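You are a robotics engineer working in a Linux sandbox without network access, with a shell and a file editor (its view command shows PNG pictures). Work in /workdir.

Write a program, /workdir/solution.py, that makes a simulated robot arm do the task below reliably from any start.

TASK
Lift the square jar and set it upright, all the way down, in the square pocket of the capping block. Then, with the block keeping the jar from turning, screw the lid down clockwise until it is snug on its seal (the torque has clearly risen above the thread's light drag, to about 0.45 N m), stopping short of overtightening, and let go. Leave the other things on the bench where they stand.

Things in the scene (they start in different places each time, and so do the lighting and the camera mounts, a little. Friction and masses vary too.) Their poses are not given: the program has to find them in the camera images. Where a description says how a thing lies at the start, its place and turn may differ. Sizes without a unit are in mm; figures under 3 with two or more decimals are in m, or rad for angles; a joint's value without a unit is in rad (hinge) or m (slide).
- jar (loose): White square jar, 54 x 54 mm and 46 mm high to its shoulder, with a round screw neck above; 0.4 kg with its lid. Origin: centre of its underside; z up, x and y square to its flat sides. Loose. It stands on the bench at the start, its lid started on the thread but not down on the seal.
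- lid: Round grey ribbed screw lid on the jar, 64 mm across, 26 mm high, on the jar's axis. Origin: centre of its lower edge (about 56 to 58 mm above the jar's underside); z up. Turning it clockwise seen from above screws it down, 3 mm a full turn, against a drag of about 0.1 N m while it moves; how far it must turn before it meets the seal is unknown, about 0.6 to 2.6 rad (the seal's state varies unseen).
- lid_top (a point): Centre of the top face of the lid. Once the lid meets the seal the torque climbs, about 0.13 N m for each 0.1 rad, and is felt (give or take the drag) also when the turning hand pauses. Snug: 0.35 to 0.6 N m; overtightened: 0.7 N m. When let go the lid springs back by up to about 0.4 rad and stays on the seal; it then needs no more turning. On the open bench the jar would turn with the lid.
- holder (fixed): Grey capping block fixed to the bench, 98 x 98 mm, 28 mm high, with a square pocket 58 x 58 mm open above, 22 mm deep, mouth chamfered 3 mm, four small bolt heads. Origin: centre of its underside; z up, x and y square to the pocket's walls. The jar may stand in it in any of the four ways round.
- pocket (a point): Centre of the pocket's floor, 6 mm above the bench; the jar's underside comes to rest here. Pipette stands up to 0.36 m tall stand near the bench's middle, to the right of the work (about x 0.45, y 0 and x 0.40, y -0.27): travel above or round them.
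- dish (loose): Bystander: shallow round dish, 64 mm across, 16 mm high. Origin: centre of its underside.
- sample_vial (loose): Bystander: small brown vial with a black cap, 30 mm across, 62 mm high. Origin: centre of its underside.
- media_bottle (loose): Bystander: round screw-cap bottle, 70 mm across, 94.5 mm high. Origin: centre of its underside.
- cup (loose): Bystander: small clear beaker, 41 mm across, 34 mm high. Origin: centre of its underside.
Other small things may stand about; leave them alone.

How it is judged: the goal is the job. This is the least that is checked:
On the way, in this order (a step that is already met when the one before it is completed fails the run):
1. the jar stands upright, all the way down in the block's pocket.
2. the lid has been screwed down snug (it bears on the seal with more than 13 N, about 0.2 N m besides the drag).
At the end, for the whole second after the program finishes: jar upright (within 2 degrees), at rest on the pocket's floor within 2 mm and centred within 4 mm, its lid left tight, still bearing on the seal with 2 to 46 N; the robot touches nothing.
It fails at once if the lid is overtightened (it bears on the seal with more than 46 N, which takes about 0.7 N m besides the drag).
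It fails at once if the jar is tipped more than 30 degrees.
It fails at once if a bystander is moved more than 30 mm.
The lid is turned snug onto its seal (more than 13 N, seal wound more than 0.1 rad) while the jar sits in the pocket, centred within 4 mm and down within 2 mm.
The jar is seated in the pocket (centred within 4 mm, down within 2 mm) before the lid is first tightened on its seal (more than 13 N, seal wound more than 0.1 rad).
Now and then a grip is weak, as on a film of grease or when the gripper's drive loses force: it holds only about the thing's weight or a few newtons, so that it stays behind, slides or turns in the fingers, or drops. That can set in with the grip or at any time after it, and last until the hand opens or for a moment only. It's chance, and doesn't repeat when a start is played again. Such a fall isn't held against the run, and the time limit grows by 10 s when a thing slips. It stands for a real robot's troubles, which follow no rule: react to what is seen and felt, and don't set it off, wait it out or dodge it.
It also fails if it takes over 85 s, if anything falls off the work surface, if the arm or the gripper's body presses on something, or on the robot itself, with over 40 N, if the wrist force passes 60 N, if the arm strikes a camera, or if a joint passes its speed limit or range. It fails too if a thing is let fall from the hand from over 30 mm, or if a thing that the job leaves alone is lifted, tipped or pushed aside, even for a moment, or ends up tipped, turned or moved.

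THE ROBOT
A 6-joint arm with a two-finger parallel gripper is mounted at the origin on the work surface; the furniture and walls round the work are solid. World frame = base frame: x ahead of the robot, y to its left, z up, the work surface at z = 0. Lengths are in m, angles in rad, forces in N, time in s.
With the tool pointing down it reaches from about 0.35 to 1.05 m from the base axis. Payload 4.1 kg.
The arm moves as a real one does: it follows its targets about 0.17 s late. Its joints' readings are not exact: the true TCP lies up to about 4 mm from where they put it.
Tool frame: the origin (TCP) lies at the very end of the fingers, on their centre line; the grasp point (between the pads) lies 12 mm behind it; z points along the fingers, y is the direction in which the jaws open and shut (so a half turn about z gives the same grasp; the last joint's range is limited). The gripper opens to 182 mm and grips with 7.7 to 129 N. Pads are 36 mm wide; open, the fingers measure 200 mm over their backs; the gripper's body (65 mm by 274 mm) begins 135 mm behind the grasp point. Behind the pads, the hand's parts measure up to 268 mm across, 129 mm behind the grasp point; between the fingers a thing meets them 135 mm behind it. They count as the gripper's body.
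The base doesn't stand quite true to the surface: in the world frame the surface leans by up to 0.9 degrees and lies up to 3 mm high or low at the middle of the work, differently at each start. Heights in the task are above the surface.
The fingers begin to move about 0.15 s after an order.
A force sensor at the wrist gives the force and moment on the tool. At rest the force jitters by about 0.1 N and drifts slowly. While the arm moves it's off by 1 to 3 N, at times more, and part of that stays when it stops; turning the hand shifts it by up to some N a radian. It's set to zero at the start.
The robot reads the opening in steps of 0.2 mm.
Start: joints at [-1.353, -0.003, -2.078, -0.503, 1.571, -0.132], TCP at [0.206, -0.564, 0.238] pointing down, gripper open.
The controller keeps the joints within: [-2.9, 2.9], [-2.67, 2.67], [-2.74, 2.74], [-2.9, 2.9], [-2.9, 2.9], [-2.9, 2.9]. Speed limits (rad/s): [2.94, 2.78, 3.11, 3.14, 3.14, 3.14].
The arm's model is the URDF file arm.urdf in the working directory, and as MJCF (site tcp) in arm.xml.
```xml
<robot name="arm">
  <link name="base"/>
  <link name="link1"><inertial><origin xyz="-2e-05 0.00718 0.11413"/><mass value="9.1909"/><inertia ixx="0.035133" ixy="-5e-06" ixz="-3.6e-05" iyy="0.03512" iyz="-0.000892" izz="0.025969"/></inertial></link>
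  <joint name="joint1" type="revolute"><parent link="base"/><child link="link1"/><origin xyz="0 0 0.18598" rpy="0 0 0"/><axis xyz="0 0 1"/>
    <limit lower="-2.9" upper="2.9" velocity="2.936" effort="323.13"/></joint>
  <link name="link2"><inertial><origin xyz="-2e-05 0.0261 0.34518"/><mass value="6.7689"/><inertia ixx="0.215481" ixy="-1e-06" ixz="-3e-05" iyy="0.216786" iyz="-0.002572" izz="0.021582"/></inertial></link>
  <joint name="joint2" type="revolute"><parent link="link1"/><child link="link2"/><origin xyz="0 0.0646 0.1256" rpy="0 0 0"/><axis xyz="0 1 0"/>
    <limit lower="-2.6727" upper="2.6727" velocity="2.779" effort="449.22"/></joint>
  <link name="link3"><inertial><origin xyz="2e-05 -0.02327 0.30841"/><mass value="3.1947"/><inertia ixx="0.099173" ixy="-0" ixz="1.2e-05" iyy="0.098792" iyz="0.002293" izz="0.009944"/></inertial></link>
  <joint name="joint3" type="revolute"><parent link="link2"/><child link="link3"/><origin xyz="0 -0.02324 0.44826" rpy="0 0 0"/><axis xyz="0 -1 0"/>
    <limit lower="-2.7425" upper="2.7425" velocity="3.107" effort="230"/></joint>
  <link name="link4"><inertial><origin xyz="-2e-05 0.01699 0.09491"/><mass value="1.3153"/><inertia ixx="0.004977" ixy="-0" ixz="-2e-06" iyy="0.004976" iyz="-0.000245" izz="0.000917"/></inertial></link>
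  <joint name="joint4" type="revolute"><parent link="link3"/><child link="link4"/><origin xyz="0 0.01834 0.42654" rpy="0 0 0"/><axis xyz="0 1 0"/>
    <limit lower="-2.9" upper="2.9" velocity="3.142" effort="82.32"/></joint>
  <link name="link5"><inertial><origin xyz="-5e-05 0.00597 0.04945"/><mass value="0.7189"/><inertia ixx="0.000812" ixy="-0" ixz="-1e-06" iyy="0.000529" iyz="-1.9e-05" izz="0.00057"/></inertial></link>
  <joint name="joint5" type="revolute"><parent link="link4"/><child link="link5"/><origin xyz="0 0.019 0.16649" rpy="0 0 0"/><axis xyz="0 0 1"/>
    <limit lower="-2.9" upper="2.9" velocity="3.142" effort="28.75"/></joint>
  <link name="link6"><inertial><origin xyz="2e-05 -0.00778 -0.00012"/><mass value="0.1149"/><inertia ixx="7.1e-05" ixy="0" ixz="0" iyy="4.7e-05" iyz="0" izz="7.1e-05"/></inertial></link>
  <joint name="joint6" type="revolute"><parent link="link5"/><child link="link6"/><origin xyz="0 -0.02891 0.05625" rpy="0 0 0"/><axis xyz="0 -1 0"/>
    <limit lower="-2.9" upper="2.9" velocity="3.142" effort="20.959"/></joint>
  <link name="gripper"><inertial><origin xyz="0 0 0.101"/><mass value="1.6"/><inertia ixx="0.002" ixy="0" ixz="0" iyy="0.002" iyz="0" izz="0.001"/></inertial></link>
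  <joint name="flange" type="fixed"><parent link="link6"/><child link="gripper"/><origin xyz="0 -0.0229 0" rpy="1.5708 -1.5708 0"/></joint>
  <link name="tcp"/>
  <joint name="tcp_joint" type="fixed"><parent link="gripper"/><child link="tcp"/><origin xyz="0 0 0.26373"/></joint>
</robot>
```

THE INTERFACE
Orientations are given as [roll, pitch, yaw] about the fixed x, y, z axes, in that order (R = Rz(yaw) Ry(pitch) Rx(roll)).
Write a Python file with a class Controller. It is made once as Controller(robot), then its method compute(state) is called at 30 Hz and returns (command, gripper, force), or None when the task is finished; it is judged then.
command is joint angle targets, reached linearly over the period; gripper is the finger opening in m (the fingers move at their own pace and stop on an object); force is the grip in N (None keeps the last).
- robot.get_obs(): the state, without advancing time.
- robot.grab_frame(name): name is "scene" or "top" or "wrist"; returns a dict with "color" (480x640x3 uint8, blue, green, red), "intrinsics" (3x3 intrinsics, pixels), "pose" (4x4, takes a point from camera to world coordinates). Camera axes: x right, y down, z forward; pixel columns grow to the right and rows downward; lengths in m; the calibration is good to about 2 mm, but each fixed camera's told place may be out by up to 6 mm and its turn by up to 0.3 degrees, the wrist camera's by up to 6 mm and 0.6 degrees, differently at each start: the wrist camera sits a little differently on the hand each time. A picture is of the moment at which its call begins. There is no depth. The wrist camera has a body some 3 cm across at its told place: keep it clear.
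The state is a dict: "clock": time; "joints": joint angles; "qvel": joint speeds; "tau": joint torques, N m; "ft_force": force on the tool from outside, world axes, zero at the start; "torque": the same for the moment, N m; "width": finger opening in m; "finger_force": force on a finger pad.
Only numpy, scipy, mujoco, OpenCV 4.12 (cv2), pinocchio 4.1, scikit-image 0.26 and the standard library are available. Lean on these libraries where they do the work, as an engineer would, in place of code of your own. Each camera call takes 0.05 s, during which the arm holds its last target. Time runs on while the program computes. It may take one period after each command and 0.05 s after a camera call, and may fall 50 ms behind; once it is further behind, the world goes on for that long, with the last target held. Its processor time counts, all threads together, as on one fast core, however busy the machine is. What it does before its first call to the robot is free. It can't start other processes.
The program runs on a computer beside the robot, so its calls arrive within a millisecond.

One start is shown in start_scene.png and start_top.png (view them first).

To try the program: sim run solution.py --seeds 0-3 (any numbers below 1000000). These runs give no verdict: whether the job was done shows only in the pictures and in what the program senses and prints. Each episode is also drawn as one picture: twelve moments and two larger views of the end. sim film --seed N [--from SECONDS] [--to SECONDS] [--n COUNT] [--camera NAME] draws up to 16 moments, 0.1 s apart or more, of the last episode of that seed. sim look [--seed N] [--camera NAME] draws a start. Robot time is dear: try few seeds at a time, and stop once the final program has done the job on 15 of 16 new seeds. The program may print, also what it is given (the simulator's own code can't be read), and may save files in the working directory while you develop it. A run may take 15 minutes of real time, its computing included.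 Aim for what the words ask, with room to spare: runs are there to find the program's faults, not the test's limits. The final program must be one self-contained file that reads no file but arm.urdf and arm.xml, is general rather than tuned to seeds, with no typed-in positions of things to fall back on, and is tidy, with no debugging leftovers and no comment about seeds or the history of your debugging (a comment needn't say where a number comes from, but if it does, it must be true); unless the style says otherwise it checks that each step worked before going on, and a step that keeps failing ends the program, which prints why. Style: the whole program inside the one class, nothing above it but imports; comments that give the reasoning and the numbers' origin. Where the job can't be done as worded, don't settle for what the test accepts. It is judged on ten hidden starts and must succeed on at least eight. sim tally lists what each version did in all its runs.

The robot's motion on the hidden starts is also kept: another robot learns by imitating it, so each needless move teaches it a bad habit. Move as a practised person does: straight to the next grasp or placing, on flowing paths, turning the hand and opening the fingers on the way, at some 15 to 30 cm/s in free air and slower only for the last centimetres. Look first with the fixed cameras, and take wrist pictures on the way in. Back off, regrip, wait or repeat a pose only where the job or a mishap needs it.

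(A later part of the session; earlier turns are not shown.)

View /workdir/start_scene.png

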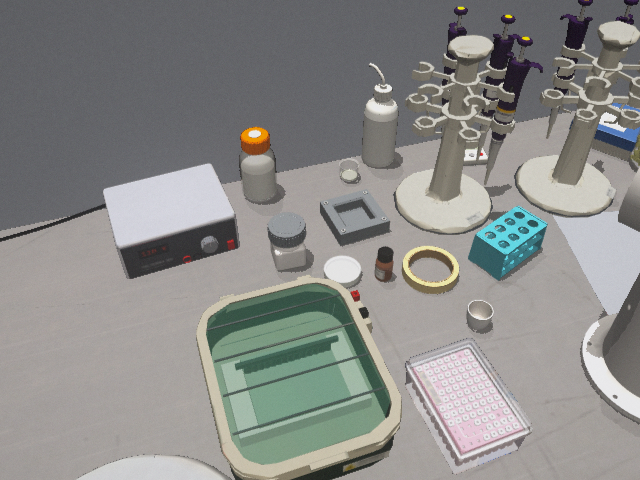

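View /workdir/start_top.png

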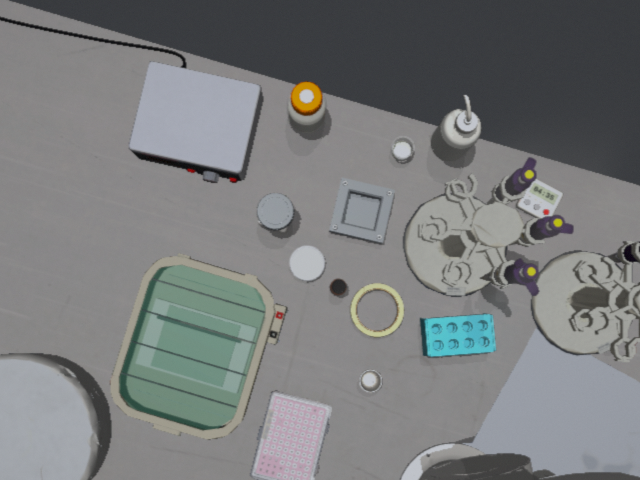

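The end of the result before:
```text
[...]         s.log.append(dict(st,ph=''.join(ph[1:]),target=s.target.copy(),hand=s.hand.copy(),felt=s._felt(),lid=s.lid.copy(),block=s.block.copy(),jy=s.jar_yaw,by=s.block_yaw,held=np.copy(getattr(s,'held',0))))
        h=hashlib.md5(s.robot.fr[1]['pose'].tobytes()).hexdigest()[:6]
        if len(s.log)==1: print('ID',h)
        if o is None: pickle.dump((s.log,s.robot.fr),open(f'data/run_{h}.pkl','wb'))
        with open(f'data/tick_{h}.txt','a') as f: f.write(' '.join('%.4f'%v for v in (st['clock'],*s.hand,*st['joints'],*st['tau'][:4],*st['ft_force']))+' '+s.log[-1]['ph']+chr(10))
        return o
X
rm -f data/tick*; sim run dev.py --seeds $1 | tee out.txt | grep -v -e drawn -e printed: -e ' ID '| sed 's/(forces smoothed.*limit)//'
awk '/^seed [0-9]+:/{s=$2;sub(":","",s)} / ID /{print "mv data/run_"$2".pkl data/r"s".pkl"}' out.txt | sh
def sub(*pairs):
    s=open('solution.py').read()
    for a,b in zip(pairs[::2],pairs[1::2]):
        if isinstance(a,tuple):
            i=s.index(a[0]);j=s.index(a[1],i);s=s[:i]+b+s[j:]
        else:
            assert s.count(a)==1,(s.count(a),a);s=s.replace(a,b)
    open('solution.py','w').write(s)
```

```bash
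cd /workdir && sed -n 674,706p solution.py; sed -n '900,$p' solution.py; cat rp.py pk.py show.py off.py
```

```bash
cd /workdir && python3 pk.py 108 31 113; python3 show.py 108 8.5 15 3; sim tally
```

```text
        # Tool frame: the body's lower edge (x as fitted over many pictures),
        # then the tip and the far side of each pad.
        lines = [((0.0272, -0.04, -0.147), (0.0272, 0.04, -0.147))]
        for y in np.array([-0.5, 0.5]) * self.state["width"]:
            lines += [((-0.015, y, 0), (0.015, y, 0)), ((-0.018, y, -0.003), (-0.018, y, -0.035))]
        points = np.array([np.linspace(a, b, 20) for a, b in lines])
        spread = np.repeat([0.004, 0.006], 3)   # likely errors of place and turn

        def camera(error):
            pose = told.copy()
            pose[:3, 3] += error[:3]
            pose[:3, :3] = cv2.Rodrigues(error[3:])[0] @ told[:3, :3]
            return dict(frame, pose=pose)

        def misfit(error):
            off = self._project(camera(error), used).ravel() - found
            return np.r_[(off / normals).real, error / spread]

        # The body's edge is so near that it can be 25 pixels out, so it joins
        # only when the pads have told where to look for it.
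        error = np.zeros(6)
        for used, reach in ((points[1:], 13), (points[1:], 4), (points, 8), (points, 3)):
            pixels = self._project(camera(error), used)
            normals = 1j * np.gradient(pixels, axis=1).ravel()
            normals /= abs(normals)
            found = self._snap_to_edges(image, pixels.ravel(), normals, reach)
            error = least_squares(misfit, error, loss="soft_l1", f_scale=0.5,
                                  x_scale=spread, ftol=1e-4).x
        if np.median(abs(misfit(error))) > 1:
            print("The fingers' edges are unclear; using the wrist camera's told pose")
            error = np.zeros(6)
        self.mount = camera(error)["pose"]
        self.mount_fix = np.linalg.inv(told) @ self.mount

    def _refind_jar(self, frame):
        """Search the wrist picture for the jar, on the bench or on the block."""
        top = self._bench() + self.LID_TOP
        lid, match = max((self._find_lid(frame, np.r_[self.hand[:2], top + rise], 0.09)
                          for rise in (0.0, self.BLOCK_H)), key=lambda found: found[1])
        if match < self.LID_MATCH + 0.1:    # a wide search finds more look-alikes
            return False
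        if lid[2] == top and np.linalg.norm((lid - self.block)[:2]) < self.BLOCK_HALF:
            lid[2] += self.FLOOR
        self.lid = lid
        self.yaw_votes[:] = 0
        return self._see_jar(frame, 0.008)

    # -------------------------------------------------------------- sight: basics
    # Places in a level plane, and pixels, are complex numbers: x + iy.

    @staticmethod
    def _point(place, z):
        return np.stack(np.broadcast_arrays(np.real(place), np.imag(place), z), axis=-1)

    @staticmethod
    def _project(frame, points):
        pose = frame["pose"]
        u = (points - pose[:3, 3]) @ pose[:3, :3] @ frame["intrinsics"].T
        return (u[..., 0] + 1j * u[..., 1]) / u[..., 2]

    @staticmethod
    def _plan_grid(centre, half, cell):
        """The place of each pixel of a plan view."""
        n = round(half / cell)
        steps = cell * np.arange(-n, n + 1)
        return complex(*centre) + steps + 1j * steps[:, None]

    @staticmethod
    def _plan_view(frame, z, centre, half, cell):
        """The picture redrawn as a map, true to scale for things at height z."""
        n, pose = round(half / cell), frame["pose"]
        corner = np.r_[np.subtract(centre, n * cell), z] - pose[:3, 3]
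        warp = frame["intrinsics"] @ pose[:3, :3].T @ np.c_[[cell, 0, 0], [0, cell, 0], corner]
        return cv2.warpPerspective(frame["color"], warp, (2 * n + 1, 2 * n + 1),
                                   flags=cv2.INTER_LINEAR | cv2.WARP_INVERSE_MAP,
                                   borderMode=cv2.BORDER_REPLICATE).astype(np.float32)

    @staticmethod
    def _edge_field(image, thin=False):
        """Edges as complex numbers of twice the gradient's angle.

        The size nears 1 for any gradient above the noise (1.6 grey levels a
        pixel), so faint edges count like strong ones, whichever side is the
        brighter. With `thin`, only an edge's crest counts in full.
        """
        gx, gy = cv2.Sobel(image, -1, 1, 0, scale=1 / 8), cv2.Sobel(image, -1, 0, 1, scale=1 / 8)
        xx, yy, xy = (cv2.transform(p, np.full((1, 3), 1 / 3)) for p in (gx * gx, gy * gy, gx * gy))
        power = cv2.dilate(xx + yy, np.ones((3, 3))) if thin else xx + yy
        return (xx - yy + 2j * xy) / (power + 1.6 ** 2)

    @staticmethod
    def _match(edges, outline, expected):
        """The share of an outline (in pixels) that shows, for each place of its centre."""
        n = int(abs(outline).max()) + 1
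        kernel = np.zeros((2 * n + 1, 2 * n + 1), np.complex64)
        np.add.at(kernel, (np.rint(outline.imag).astype(int) + n, np.rint(outline.real).astype(int) + n),
                  expected / len(expected))
        return sum(cv2.filter2D(part(edges).astype(np.float32), -1, part(kernel).copy(),
                                borderType=cv2.BORDER_CONSTANT) for part in (np.real, np.imag))

    def _match_block(self, edges, yaw, cell):
        """Match for the block's top: its outer square and the pocket's mouth."""
        normals = np.repeat(np.exp(1j * (yaw + self.QUARTER * np.arange(4))), 30)
        square = normals * np.tile(1 + 1j * np.linspace(-0.9, 0.9, 30), 4)
        outline = np.outer([self.BLOCK_HALF, self.MOUTH_HALF], square).ravel()
        return self._match(edges, outline / cell, np.tile(normals, 2) ** 2)

    def _match_rim(self, edges, cell):
        """Match for the lid's top: a circle, plain inside (unlike its lower edge)."""
        normals = np.exp(2j * np.pi * np.arange(180) / 180)
        inside = (abs(self._plan_grid((0, 0), self.RIM_R, cell)) < self.RIM_R - 0.004).astype(np.float32)
        busy = cv2.filter2D(abs(edges).astype(np.float32), -1, inside / inside.sum())
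        return self._match(edges, self.RIM_R / cell * normals, normals ** 2) - 0.5 * busy

    @staticmethod
    def _snap_to_edges(image, pixels, normals, reach):
        """Move each pixel along its normal to the strongest edge within `reach`."""
        steps = np.arange(-reach - 1, reach + 1.1, 0.5)
        at = (pixels[:, None] + normals[:, None] * steps).astype(np.complex64)
        profile = cv2.remap(image, at.real.copy(), at.imag.copy(), cv2.INTER_LINEAR)
        slope = np.linalg.norm(profile[:, 2:] - profile[:, :-2], axis=2)
        k = slope[:, 1:-1].argmax(axis=1) + 1
        a, b, c = (slope[np.arange(len(k)), k + i] for i in (-1, 0, 1))
        vertex = np.clip(0.5 * (a - c) / np.minimum(a - 2 * b + c, -1e-6), -1, 1)
        return pixels + normals * (steps[k + 1] + 0.5 * vertex)
from off import *
from scipy.ndimage import gaussian_filter1d as G
for s in sys.argv[1:]:
    log,fr=pickle.load(open(f'data/r{s}.pkl','rb'));c=mk(dict({f['name']:f for f in fr[:3]},st=fr[0]['st']));c.target=None;print('seed',s,'survey',np.degrees(c.jar_yaw));H0=None
    for f in fr[3:10]:
        l=log[f['k']];c.robot.d['wrist']=f;c.state=f['st'];F=c._wrist_frame(l['ph']!='_pick');H=F['hand'];n=len(c.bolt_sights);c._see_block(F)
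        if H0 is None:
            if l['ph']=='_pick': c.lid[2]=c.block[2]+.054
            c._see_jar(F,.025 if f is fr[3] else .008);W=L=c.lid;v=c._yaw_evidence(F,L)
            if l['ph']!='_pick': H0=H;L=held=np.r_[c._turned((L-H[:3])[:2],-H[3]),L[2]-H[2]]
        else:
            W=H[:3]+np.r_[c._turned(held[:2],H[3]),held[2]];v=c._yaw_evidence(F,W,H[3]-H0[3]);L=c._find_lid(F,W,.008)[0]-H[:3];L=np.r_[c._turned(L[:2],-H[3]),L[2]]
        sc=[c._find_lid(F,W+[0,0,z],.012)[1] for z in (-.022,-.008,-.004,0,.004,.008,.028)]
        print('  ',L,(c.SLACK[v.max(1).argmax()]*1e3).round(1),G(v.max(0),1,mode='wrap').argmax(),round(v.max()),'|',c.block,round(np.degrees(c.block_yaw),1),len(c.bolt_sights)-n,np.round(sc,2))
from util import *
import sys,itertools
for s in sys.argv[1:]:
    log,fr=pickle.load(open(f'data/r{s}.pkl','rb'));o=[]
    for ph,g in itertools.groupby(log,lambda l:l['ph']):
        g=list(g);o.append('%s@%.1f:%.0f'%(ph.split('_')[-1],g[0]['clock'],max(np.linalg.norm(l['felt'][:3]) for l in g)))
    print(s,*o)
from util import *
import sys
log,fr=pickle.load(open(f'data/r{sys.argv[1]}.pkl','rb'))
a,b,n=map(float,sys.argv[2:5])
for l in log[::int(n)]:
  if a<=l['clock']<=b: print('%.2f %-20s'%(l['clock'],l['ph']),(l['hand']*[1e3,1e3,1e3,1]).round(2),((l['target']-l['hand'])*[1e3,1e3,1e3,1]).round(2),l['felt'][[0,1,2,5]].round(2),round(l['width']*1e3,1),round(l['finger_force']))
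from util import *
from solution import Controller
import time,sys
class R:
    def __init__(s,d): s.d=d
    def grab_frame(s,n): return s.d[n]
def mk(d):
    c=Controller(R(d));c.state=d['st'];c.target=c.hand=c._pose_of(c._fk(d['st']['joints']));c._calibrate_wrist();c._survey();return c
if __name__=='__main__':
  out=[]
  for i in range(36):
    d=load(i);t=time.time();c=mk(d);y=c._choose_yaw();t=time.time()-t
    pl,co=c._placings(np.array([y]));p=pl[0,co[0].argmin()]
    e=[]
    for n in('scene','top'):
        r=c._find_rim(d[n],c.lid,.026)
        if r: v=c._yaw_evidence(d[n],r[0]);e+=[(round(r[2],2),round(float(r[1]),3),int(v.argmax()),round(v.max()))]
        else: e+=[None]
    print(i,'%.2fs'%t,c.block[:2].round(3),c.lid[:2].round(3),e,'pick %.2f place %.2f room %.2f'%(y,p,c._room(p,-1)),c._carry_height())
    v=cv2.resize(d['top']['color'],None,fx=1,fy=1)
    def dr(z,h,col): u=c._project(d['top'],c._point(z,h));cv2.polylines(v,[np.rint(np.c_[u.real,u.imag]).astype(np.int32)],True,col,1)
    L=complex(*c.lid[:2]);B=complex(*c.block[:2]);C=c.CORNERS
    dr(B+.049*C*np.exp(1j*c.block_yaw),.028,(0,0,255));dr(L+.027*C*np.exp(1j*c.jar_yaw),.046,(0,255,0));dr(L+(.018*C.real+.05j*C.imag)*np.exp(1j*y),.07,(255,0,0))
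    out.append(v[80:300,180:490])
  cv2.imwrite('a.png',np.vstack([np.hstack(out[k:k+6]) for k in range(0,36,6)]))
  c=mk(load(2));log,fr=pickle.load(open('data/ex.pkl','rb'))
  for k,f in enumerate(fr[2:],2):
    c.robot.d['wrist']=f;c.state=f['st'];t=time.time();F=c._wrist_frame(k>12);ok=c._see_block(F);t1=time.time()
    print(k,F['hand'].round(3),ok,c.block,round(np.degrees(c.block_yaw),1),end=' ')
    if k<=12:
        r=c._find_rim(F,c.lid,.02);v=c._yaw_evidence(F,r[0]);print(r[0],round(r[1],3),round(r[2],2),v.argmax(),round(v.max()),end='')
    print(' t %.3f %.3f'%(t1-t,time.time()-t1))
```

```text
108 pick@0.0:3 grip@6.0:2 carry@6.3:6 lower@8.3:5 stroke@10.3:44 release@11.8:39 move@12.0:12 grip@13.1:2 stroke@13.4:33 release@14.6:34 move@14.8:12 settle@15.5:1 @15.7:1
31 pick@0.0:3 grip@6.1:2 carry@6.4:7 lower@8.3:5 stroke@10.1:39 release@12.7:22 move@12.9:8 settle@13.5:2 @13.7:2
113 pick@0.0:4 grip@5.7:3 carry@6.0:6 lower@8.0:5 stroke@9.9:18 release@11.3:16 move@11.5:6 grip@12.6:4 stroke@12.9:34 release@14.0:34 move@14.2:12 settle@14.9:1 @15.1:1
8.53 _seat_lower          [461.49 161.6   95.63   2.01] [ 0.24 -0.01 -3.17 -0.  ] [-0.2  -0.22 -4.04  0.  ] 63.5 40
8.62 _seat_lower          [461.63 161.6   93.8    2.01] [ 0.1  -0.02 -3.34 -0.  ] [-0.19 -0.13 -3.97  0.  ] 63.5 40
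8.72 _seat_lower          [461.68 161.61  91.95   2.01] [ 0.05 -0.03 -3.49 -0.  ] [-0.38  0.05 -4.07  0.01] 63.5 40
8.82 _seat_lower          [461.68 161.61  90.01   2.01] [ 0.05 -0.03 -3.55 -0.  ] [-0.23 -0.19 -4.06  0.01] 63.5 40
8.93 _seat_lower          [461.67 161.61  88.04   2.01] [ 0.06 -0.03 -4.25 -0.  ] [-0.19 -0.02 -3.88  0.  ] 63.5 40
9.03 _seat_lower          [461.78 161.63  86.06   2.01] [-0.05 -0.05 -6.27 -0.  ] [-0.24 -0.   -4.02  0.01] 63.5 40
9.12 _seat_lower          [462.06 161.68  83.31   2.01] [-0.33 -0.1  -7.49 -0.  ] [-0.24  0.05 -3.86  0.01] 63.5 40
9.22 _seat_lower          [461.84 161.64  79.32   2.01] [-0.12 -0.06 -6.03 -0.  ] [-0.23  0.07 -3.73  0.  ] 63.5 40
9.32 _seat_lower          [461.35 161.55  75.28   2.01] [ 0.37  0.03 -3.29 -0.  ] [-0.64  0.3  -4.23  0.01] 63.5 40
9.43 _seat_lower          [461.14 161.52  72.66   2.01] [ 0.59  0.07 -1.58 -0.  ] [-0.48 -0.14 -4.71 -0.  ] 63.5 40
9.53 _seat_lower          [461.43 161.57  71.61   2.01] [ 0.3   0.02 -1.42 -0.  ] [-0.24 -0.02 -4.22  0.  ] 63.5 40
9.62 _seat_lower          [461.78 161.63  71.06   2.01] [-0.06 -0.05 -1.78 -0.  ] [-0.22  0.01 -4.02  0.01] 63.5 40
9.72 _seat_lower          [461.89 161.65  70.32   2.01] [-0.17 -0.06 -1.93 -0.  ] [-0.49  0.26 -4.14 -0.  ] 63.5 40
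9.82 _seat_lower          [461.84 161.64  69.36   2.01] [-0.12 -0.06 -1.88 -0.  ] [-0.24 -0.11 -4.25  0.01] 63.5 40
9.93 _seat_lower          [461.78 161.63  68.37   2.01] [-0.05 -0.05 -1.79 -0.  ] [-0.09 -0.04 -4.37  0.01] 63.5 40
10.03 _seat_lower          [461.75 161.63  67.42   2.01] [-0.02 -0.04 -1.73 -0.  ] [ 0.02  0.01 -4.18  0.01] 63.5 40
10.12 _seat_lower          [461.74 161.62  66.5    2.01] [-0.01 -0.04 -1.71 -0.  ] [ 0.04 -0.1  -4.13  0.  ] 63.5 40
10.22 _seat_lower          [461.79 161.61  65.63   2.01] [-0.07 -0.02 -1.74 -0.  ] [-0.28 -0.51 -2.85  0.  ] 63.5 40
10.32 _screw_stroke        [462.71 161.8   65.5    2.01] [-0.98 -0.21 -0.46 -0.02] [-3.46 -0.84  8.3   0.01] 63.9 14
10.43 _screw_stroke        [463.03 161.86  65.45   2.  ] [-1.28 -0.28 -0.41 -0.08] [-5.08 -1.05 15.95  0.05] 63.9 14
10.53 _screw_stroke        [463.   161.85  65.43   1.97] [-1.22 -0.26 -0.38 -0.15] [-6.89 -1.73 16.47  0.16] 63.9 14
10.62 _screw_stroke        [462.93 161.83  65.38   1.9 ] [-1.12 -0.25 -0.33 -0.19] [-11.31  -2.62  18.44   0.19] 63.9 14
10.72 _screw_stroke        [462.85 161.82  65.33   1.8 ] [-1.02 -0.25 -0.29 -0.18] [-17.13  -3.85  21.22   0.22] 63.9 14
10.82 _screw_stroke        [462.68 161.79  65.22   1.71] [-0.83 -0.22 -0.18 -0.18] [-21.47  -5.05  23.27   0.22] 63.9 15
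10.93 _screw_stroke        [462.43 161.75  65.08   1.61] [-0.55 -0.2  -0.03 -0.17] [-21.17  -4.92  27.39   0.23] 63.9 15
11.03 _screw_stroke        [462.22 161.74  64.95   1.52] [-0.32 -0.2   0.1  -0.16] [-24.59  -4.34  28.47   0.24] 63.9 16
11.12 _screw_stroke        [462.03 161.76  64.83   1.43] [-0.11 -0.23  0.21 -0.17] [-26.87  -3.31  30.21   0.23] 63.9 16
11.22 _screw_stroke        [461.85 161.79  64.73   1.35] [ 0.09 -0.28  0.32 -0.17] [-28.13  -1.83  30.74   0.24] 63.9 16
11.32 _screw_stroke        [461.68 161.85  64.63   1.26] [ 0.28 -0.35  0.42 -0.16] [-30.34   0.79  30.86   0.25] 63.9 16
11.43 _screw_stroke        [461.53 162.09  64.56   1.18] [ 0.44 -0.62  0.48 -0.17] [-30.9    2.    30.49   0.23] 63.9 16
11.53 _screw_stroke        [461.47 162.41  64.56   1.09] [ 0.51 -0.95  0.48 -0.15] [-30.58   3.44  29.59   0.25] 63.9 16
11.62 _screw_stroke        [461.43 162.67  64.57   1.01] [ 0.56 -1.21  0.48 -0.08] [-29.33   4.33  28.26   0.23] 63.9 16
11.72 _screw_stroke        [461.41 162.83  64.57   0.96] [ 0.57 -1.37  0.47 -0.03] [-28.17   5.35  27.27   0.19] 63.9 16
11.82 _screw_release       [461.41 162.88  64.57   0.94] [ 0.58 -1.43  0.47 -0.01] [-27.52   5.89  26.7    0.17] 63.9 16
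11.93 _screw_release       [461.41 162.9   64.58   0.93] [ 0.58 -1.44  0.47 -0.  ] [-27.53   6.16  26.52   0.17] 63.9 16
12.03 _screw_move          [461.61 162.48  64.6    0.93] [ 0.36 -1.02  0.44  0.01] [-9.14  0.74  8.26  0.07] 69.3 0
12.12 _screw_move          [461.7  162.29  64.62   0.93] [ 0.25 -0.79  0.39  0.04] [-0.77  0.45  0.4  -0.  ] 80.3 0
12.22 _screw_move          [461.72 162.25  64.63   0.94] [ 0.18 -0.66  0.33  0.11] [-0.73  0.35  0.24 -0.01] 81.7 0
12.32 _screw_move          [461.73 162.25  64.63   0.99] [ 0.09 -0.53  0.23  0.19] [-0.51  0.34  0.05 -0.01] 81.9 0
12.43 _screw_move          [461.72 162.25  64.63   1.07] [-0.03 -0.34  0.11  0.27] [-0.68  0.34  0.14 -0.01] 82.1 0
12.53 _screw_move          [461.73 162.25  64.63   1.2 ] [-0.17 -0.12 -0.03  0.33] [-0.34  0.16  0.06 -0.02] 82.1 0
12.62 _screw_move          [461.73 162.25  64.63   1.37] [-0.31  0.09 -0.17  0.36] [-0.78  0.22  0.59 -0.  ] 82.1 0
12.72 _screw_move          [461.73 162.25  64.63   1.55] [-0.42  0.26 -0.29  0.33] [-0.38  0.27  0.29  0.  ] 82.1 0
12.82 _screw_move          [461.73 162.25  64.63   1.72] [-0.49  0.38 -0.37  0.26] [-0.47 -0.13  0.11  0.02] 82.1 0
12.93 _screw_move          [461.73 162.25  64.63   1.87] [-0.54  0.45 -0.42  0.19] [-0.58 -0.2  -0.12  0.01] 82.1 0
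13.03 _screw_move          [461.73 162.25  64.63   1.97] [-0.56  0.48 -0.43  0.11] [-0.16 -0.54 -0.18  0.01] 82.1 0
13.12 _screw_grip          [461.72 162.25  64.63   2.03] [-0.55  0.48 -0.43  0.05] [-0.07  0.19  0.03 -0.  ] 82.1 0
13.22 _screw_grip          [461.72 162.25  64.63   2.06] [-0.55  0.48 -0.43  0.02] [-0.01 -0.03  0.    0.  ] 81.0 0
13.32 _screw_grip          [461.89 161.72  64.69   2.07] [-0.72  1.01 -0.49  0.01] [-0.97  0.95  0.98 -0.01] 63.7 19
13.43 _screw_stroke        [461.84 161.6   64.62   2.07] [-0.67  1.13 -0.44 -0.01] [ 0.32  0.3  -0.78 -0.02] 63.7 16
13.53 _screw_stroke        [461.84 161.6   64.62   2.07] [-0.67  1.13 -0.51 -0.08] [-0.02  0.35 -0.38 -0.02] 63.7 16
13.62 _screw_stroke        [461.85 161.6   64.51   2.04] [-0.68  1.13 -0.46 -0.15] [-0.61  0.4   6.26  0.06] 63.7 16
13.72 _screw_stroke        [461.8  161.59  64.44   1.97] [-0.62  1.14 -0.4  -0.19] [-3.14 -0.66 13.12  0.15] 63.7 16
13.82 _screw_stroke        [461.73 161.58  64.38   1.87] [-0.56  1.15 -0.34 -0.2 ] [-8.04 -1.61 15.    0.18] 63.7 16
13.93 _screw_stroke        [461.69 161.5   64.34   1.77] [-0.52  1.23 -0.3  -0.19] [-12.46  -1.76  17.85   0.2 ] 63.7 16
14.03 _screw_stroke        [461.65 161.49  64.32   1.66] [-0.48  1.24 -0.27 -0.2 ] [-15.54  -1.87  20.01   0.19] 63.7 16
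14.12 _screw_stroke        [461.62 161.49  64.3    1.56] [-0.45  1.24 -0.25 -0.18] [-17.44  -2.18  20.38   0.22] 63.7 16
14.22 _screw_stroke        [461.58 161.53  64.27   1.46] [-0.41  1.2  -0.23 -0.14] [-19.85  -1.32  20.59   0.29] 63.7 16
14.32 _screw_stroke        [461.56 161.56  64.26   1.39] [-0.38  1.17 -0.21 -0.1 ] [-22.21  -0.53  21.74   0.36] 63.7 19
14.43 _screw_stroke        [461.53 161.59  64.25   1.34] [-0.36  1.14 -0.2  -0.07] [-23.67   0.37  22.43   0.4 ] 63.7 21
14.53 _screw_stroke        [461.52 161.6   64.24   1.3 ] [-0.35  1.13 -0.19 -0.05] [-24.43   0.5   22.78   0.44] 63.7 23
14.62 _release             [461.51 161.61  64.24   1.27] [-0.34  1.12 -0.19 -0.03] [-24.8    1.03  22.41   0.46] 63.7 24
14.72 _release             [461.5  161.62  64.23   1.25] [-0.33  1.11 -0.18 -0.01] [-25.29   1.49  22.12   0.47] 63.7 24
14.82 _move                [461.64 161.47  64.23   1.24] [-0.46  1.26  0.45 -0.  ] [-10.22   0.42   6.61   0.16] 69.0 0
14.93 _move                [461.58 161.44  64.09   1.24] [-0.41  1.29  2.59 -0.  ] [-0.93  0.94 -0.17 -0.02] 80.3 0
version 1, grab.py: 36 runs, on seeds 0-35; peak wrist force 0 N, highest fall 0 mm, largest shift of a thing to be left alone 0 mm
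version 2, explore.py: 1 runs, on seeds 2; peak wrist force 8 N, highest fall 0 mm, largest shift of a thing to be left alone 0 mm
version 3, dev.py: 4 runs, on seeds 0-3; peak wrist force 71 N, highest fall 2 mm, largest shift of a thing to be left alone 0 mm
version 4, dev.py: 4 runs, on seeds 0-3; peak wrist force 55 N, highest fall 0 mm, largest shift of a thing to be left alone 0 mm
version 5, dev.py: 4 runs, on seeds 0-3; peak wrist force 32 N, highest fall 0 mm, largest shift of a thing to be left alone 0 mm
version 6, dev.py: 4 runs, on seeds 0,3-5; peak wrist force 40 N, highest fall 0 mm, largest shift of a thing to be left alone 0 mm
version 7, dev.py: 6 runs, on seeds 0,3,5-8; peak wrist force 54 N, highest fall 0 mm, largest shift of a thing to be left alone 0 mm
version 8, dev.py: 6 runs, on seeds 10,23,28,31,33-34; peak wrist force 40 N, highest fall 0 mm, largest shift of a thing to be left alone 0 mm
version 9, dev.py: 1 runs, on seeds 33; peak wrist force 2 N, highest fall 0 mm, largest shift of a thing to be left alone 0 mm
version 10, dev.py: 10 runs, on seeds 33,100-108; peak wrist force 55 N, highest fall 0 mm, largest shift of a thing to be left alone 0 mm
version 11, dev.py: 8 runs, on seeds 31,100,108-113; peak wrist force 44 N, highest fall 0 mm, largest shift of a thing to be left alone 0 mm
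The program as it stands hasn't run.
```

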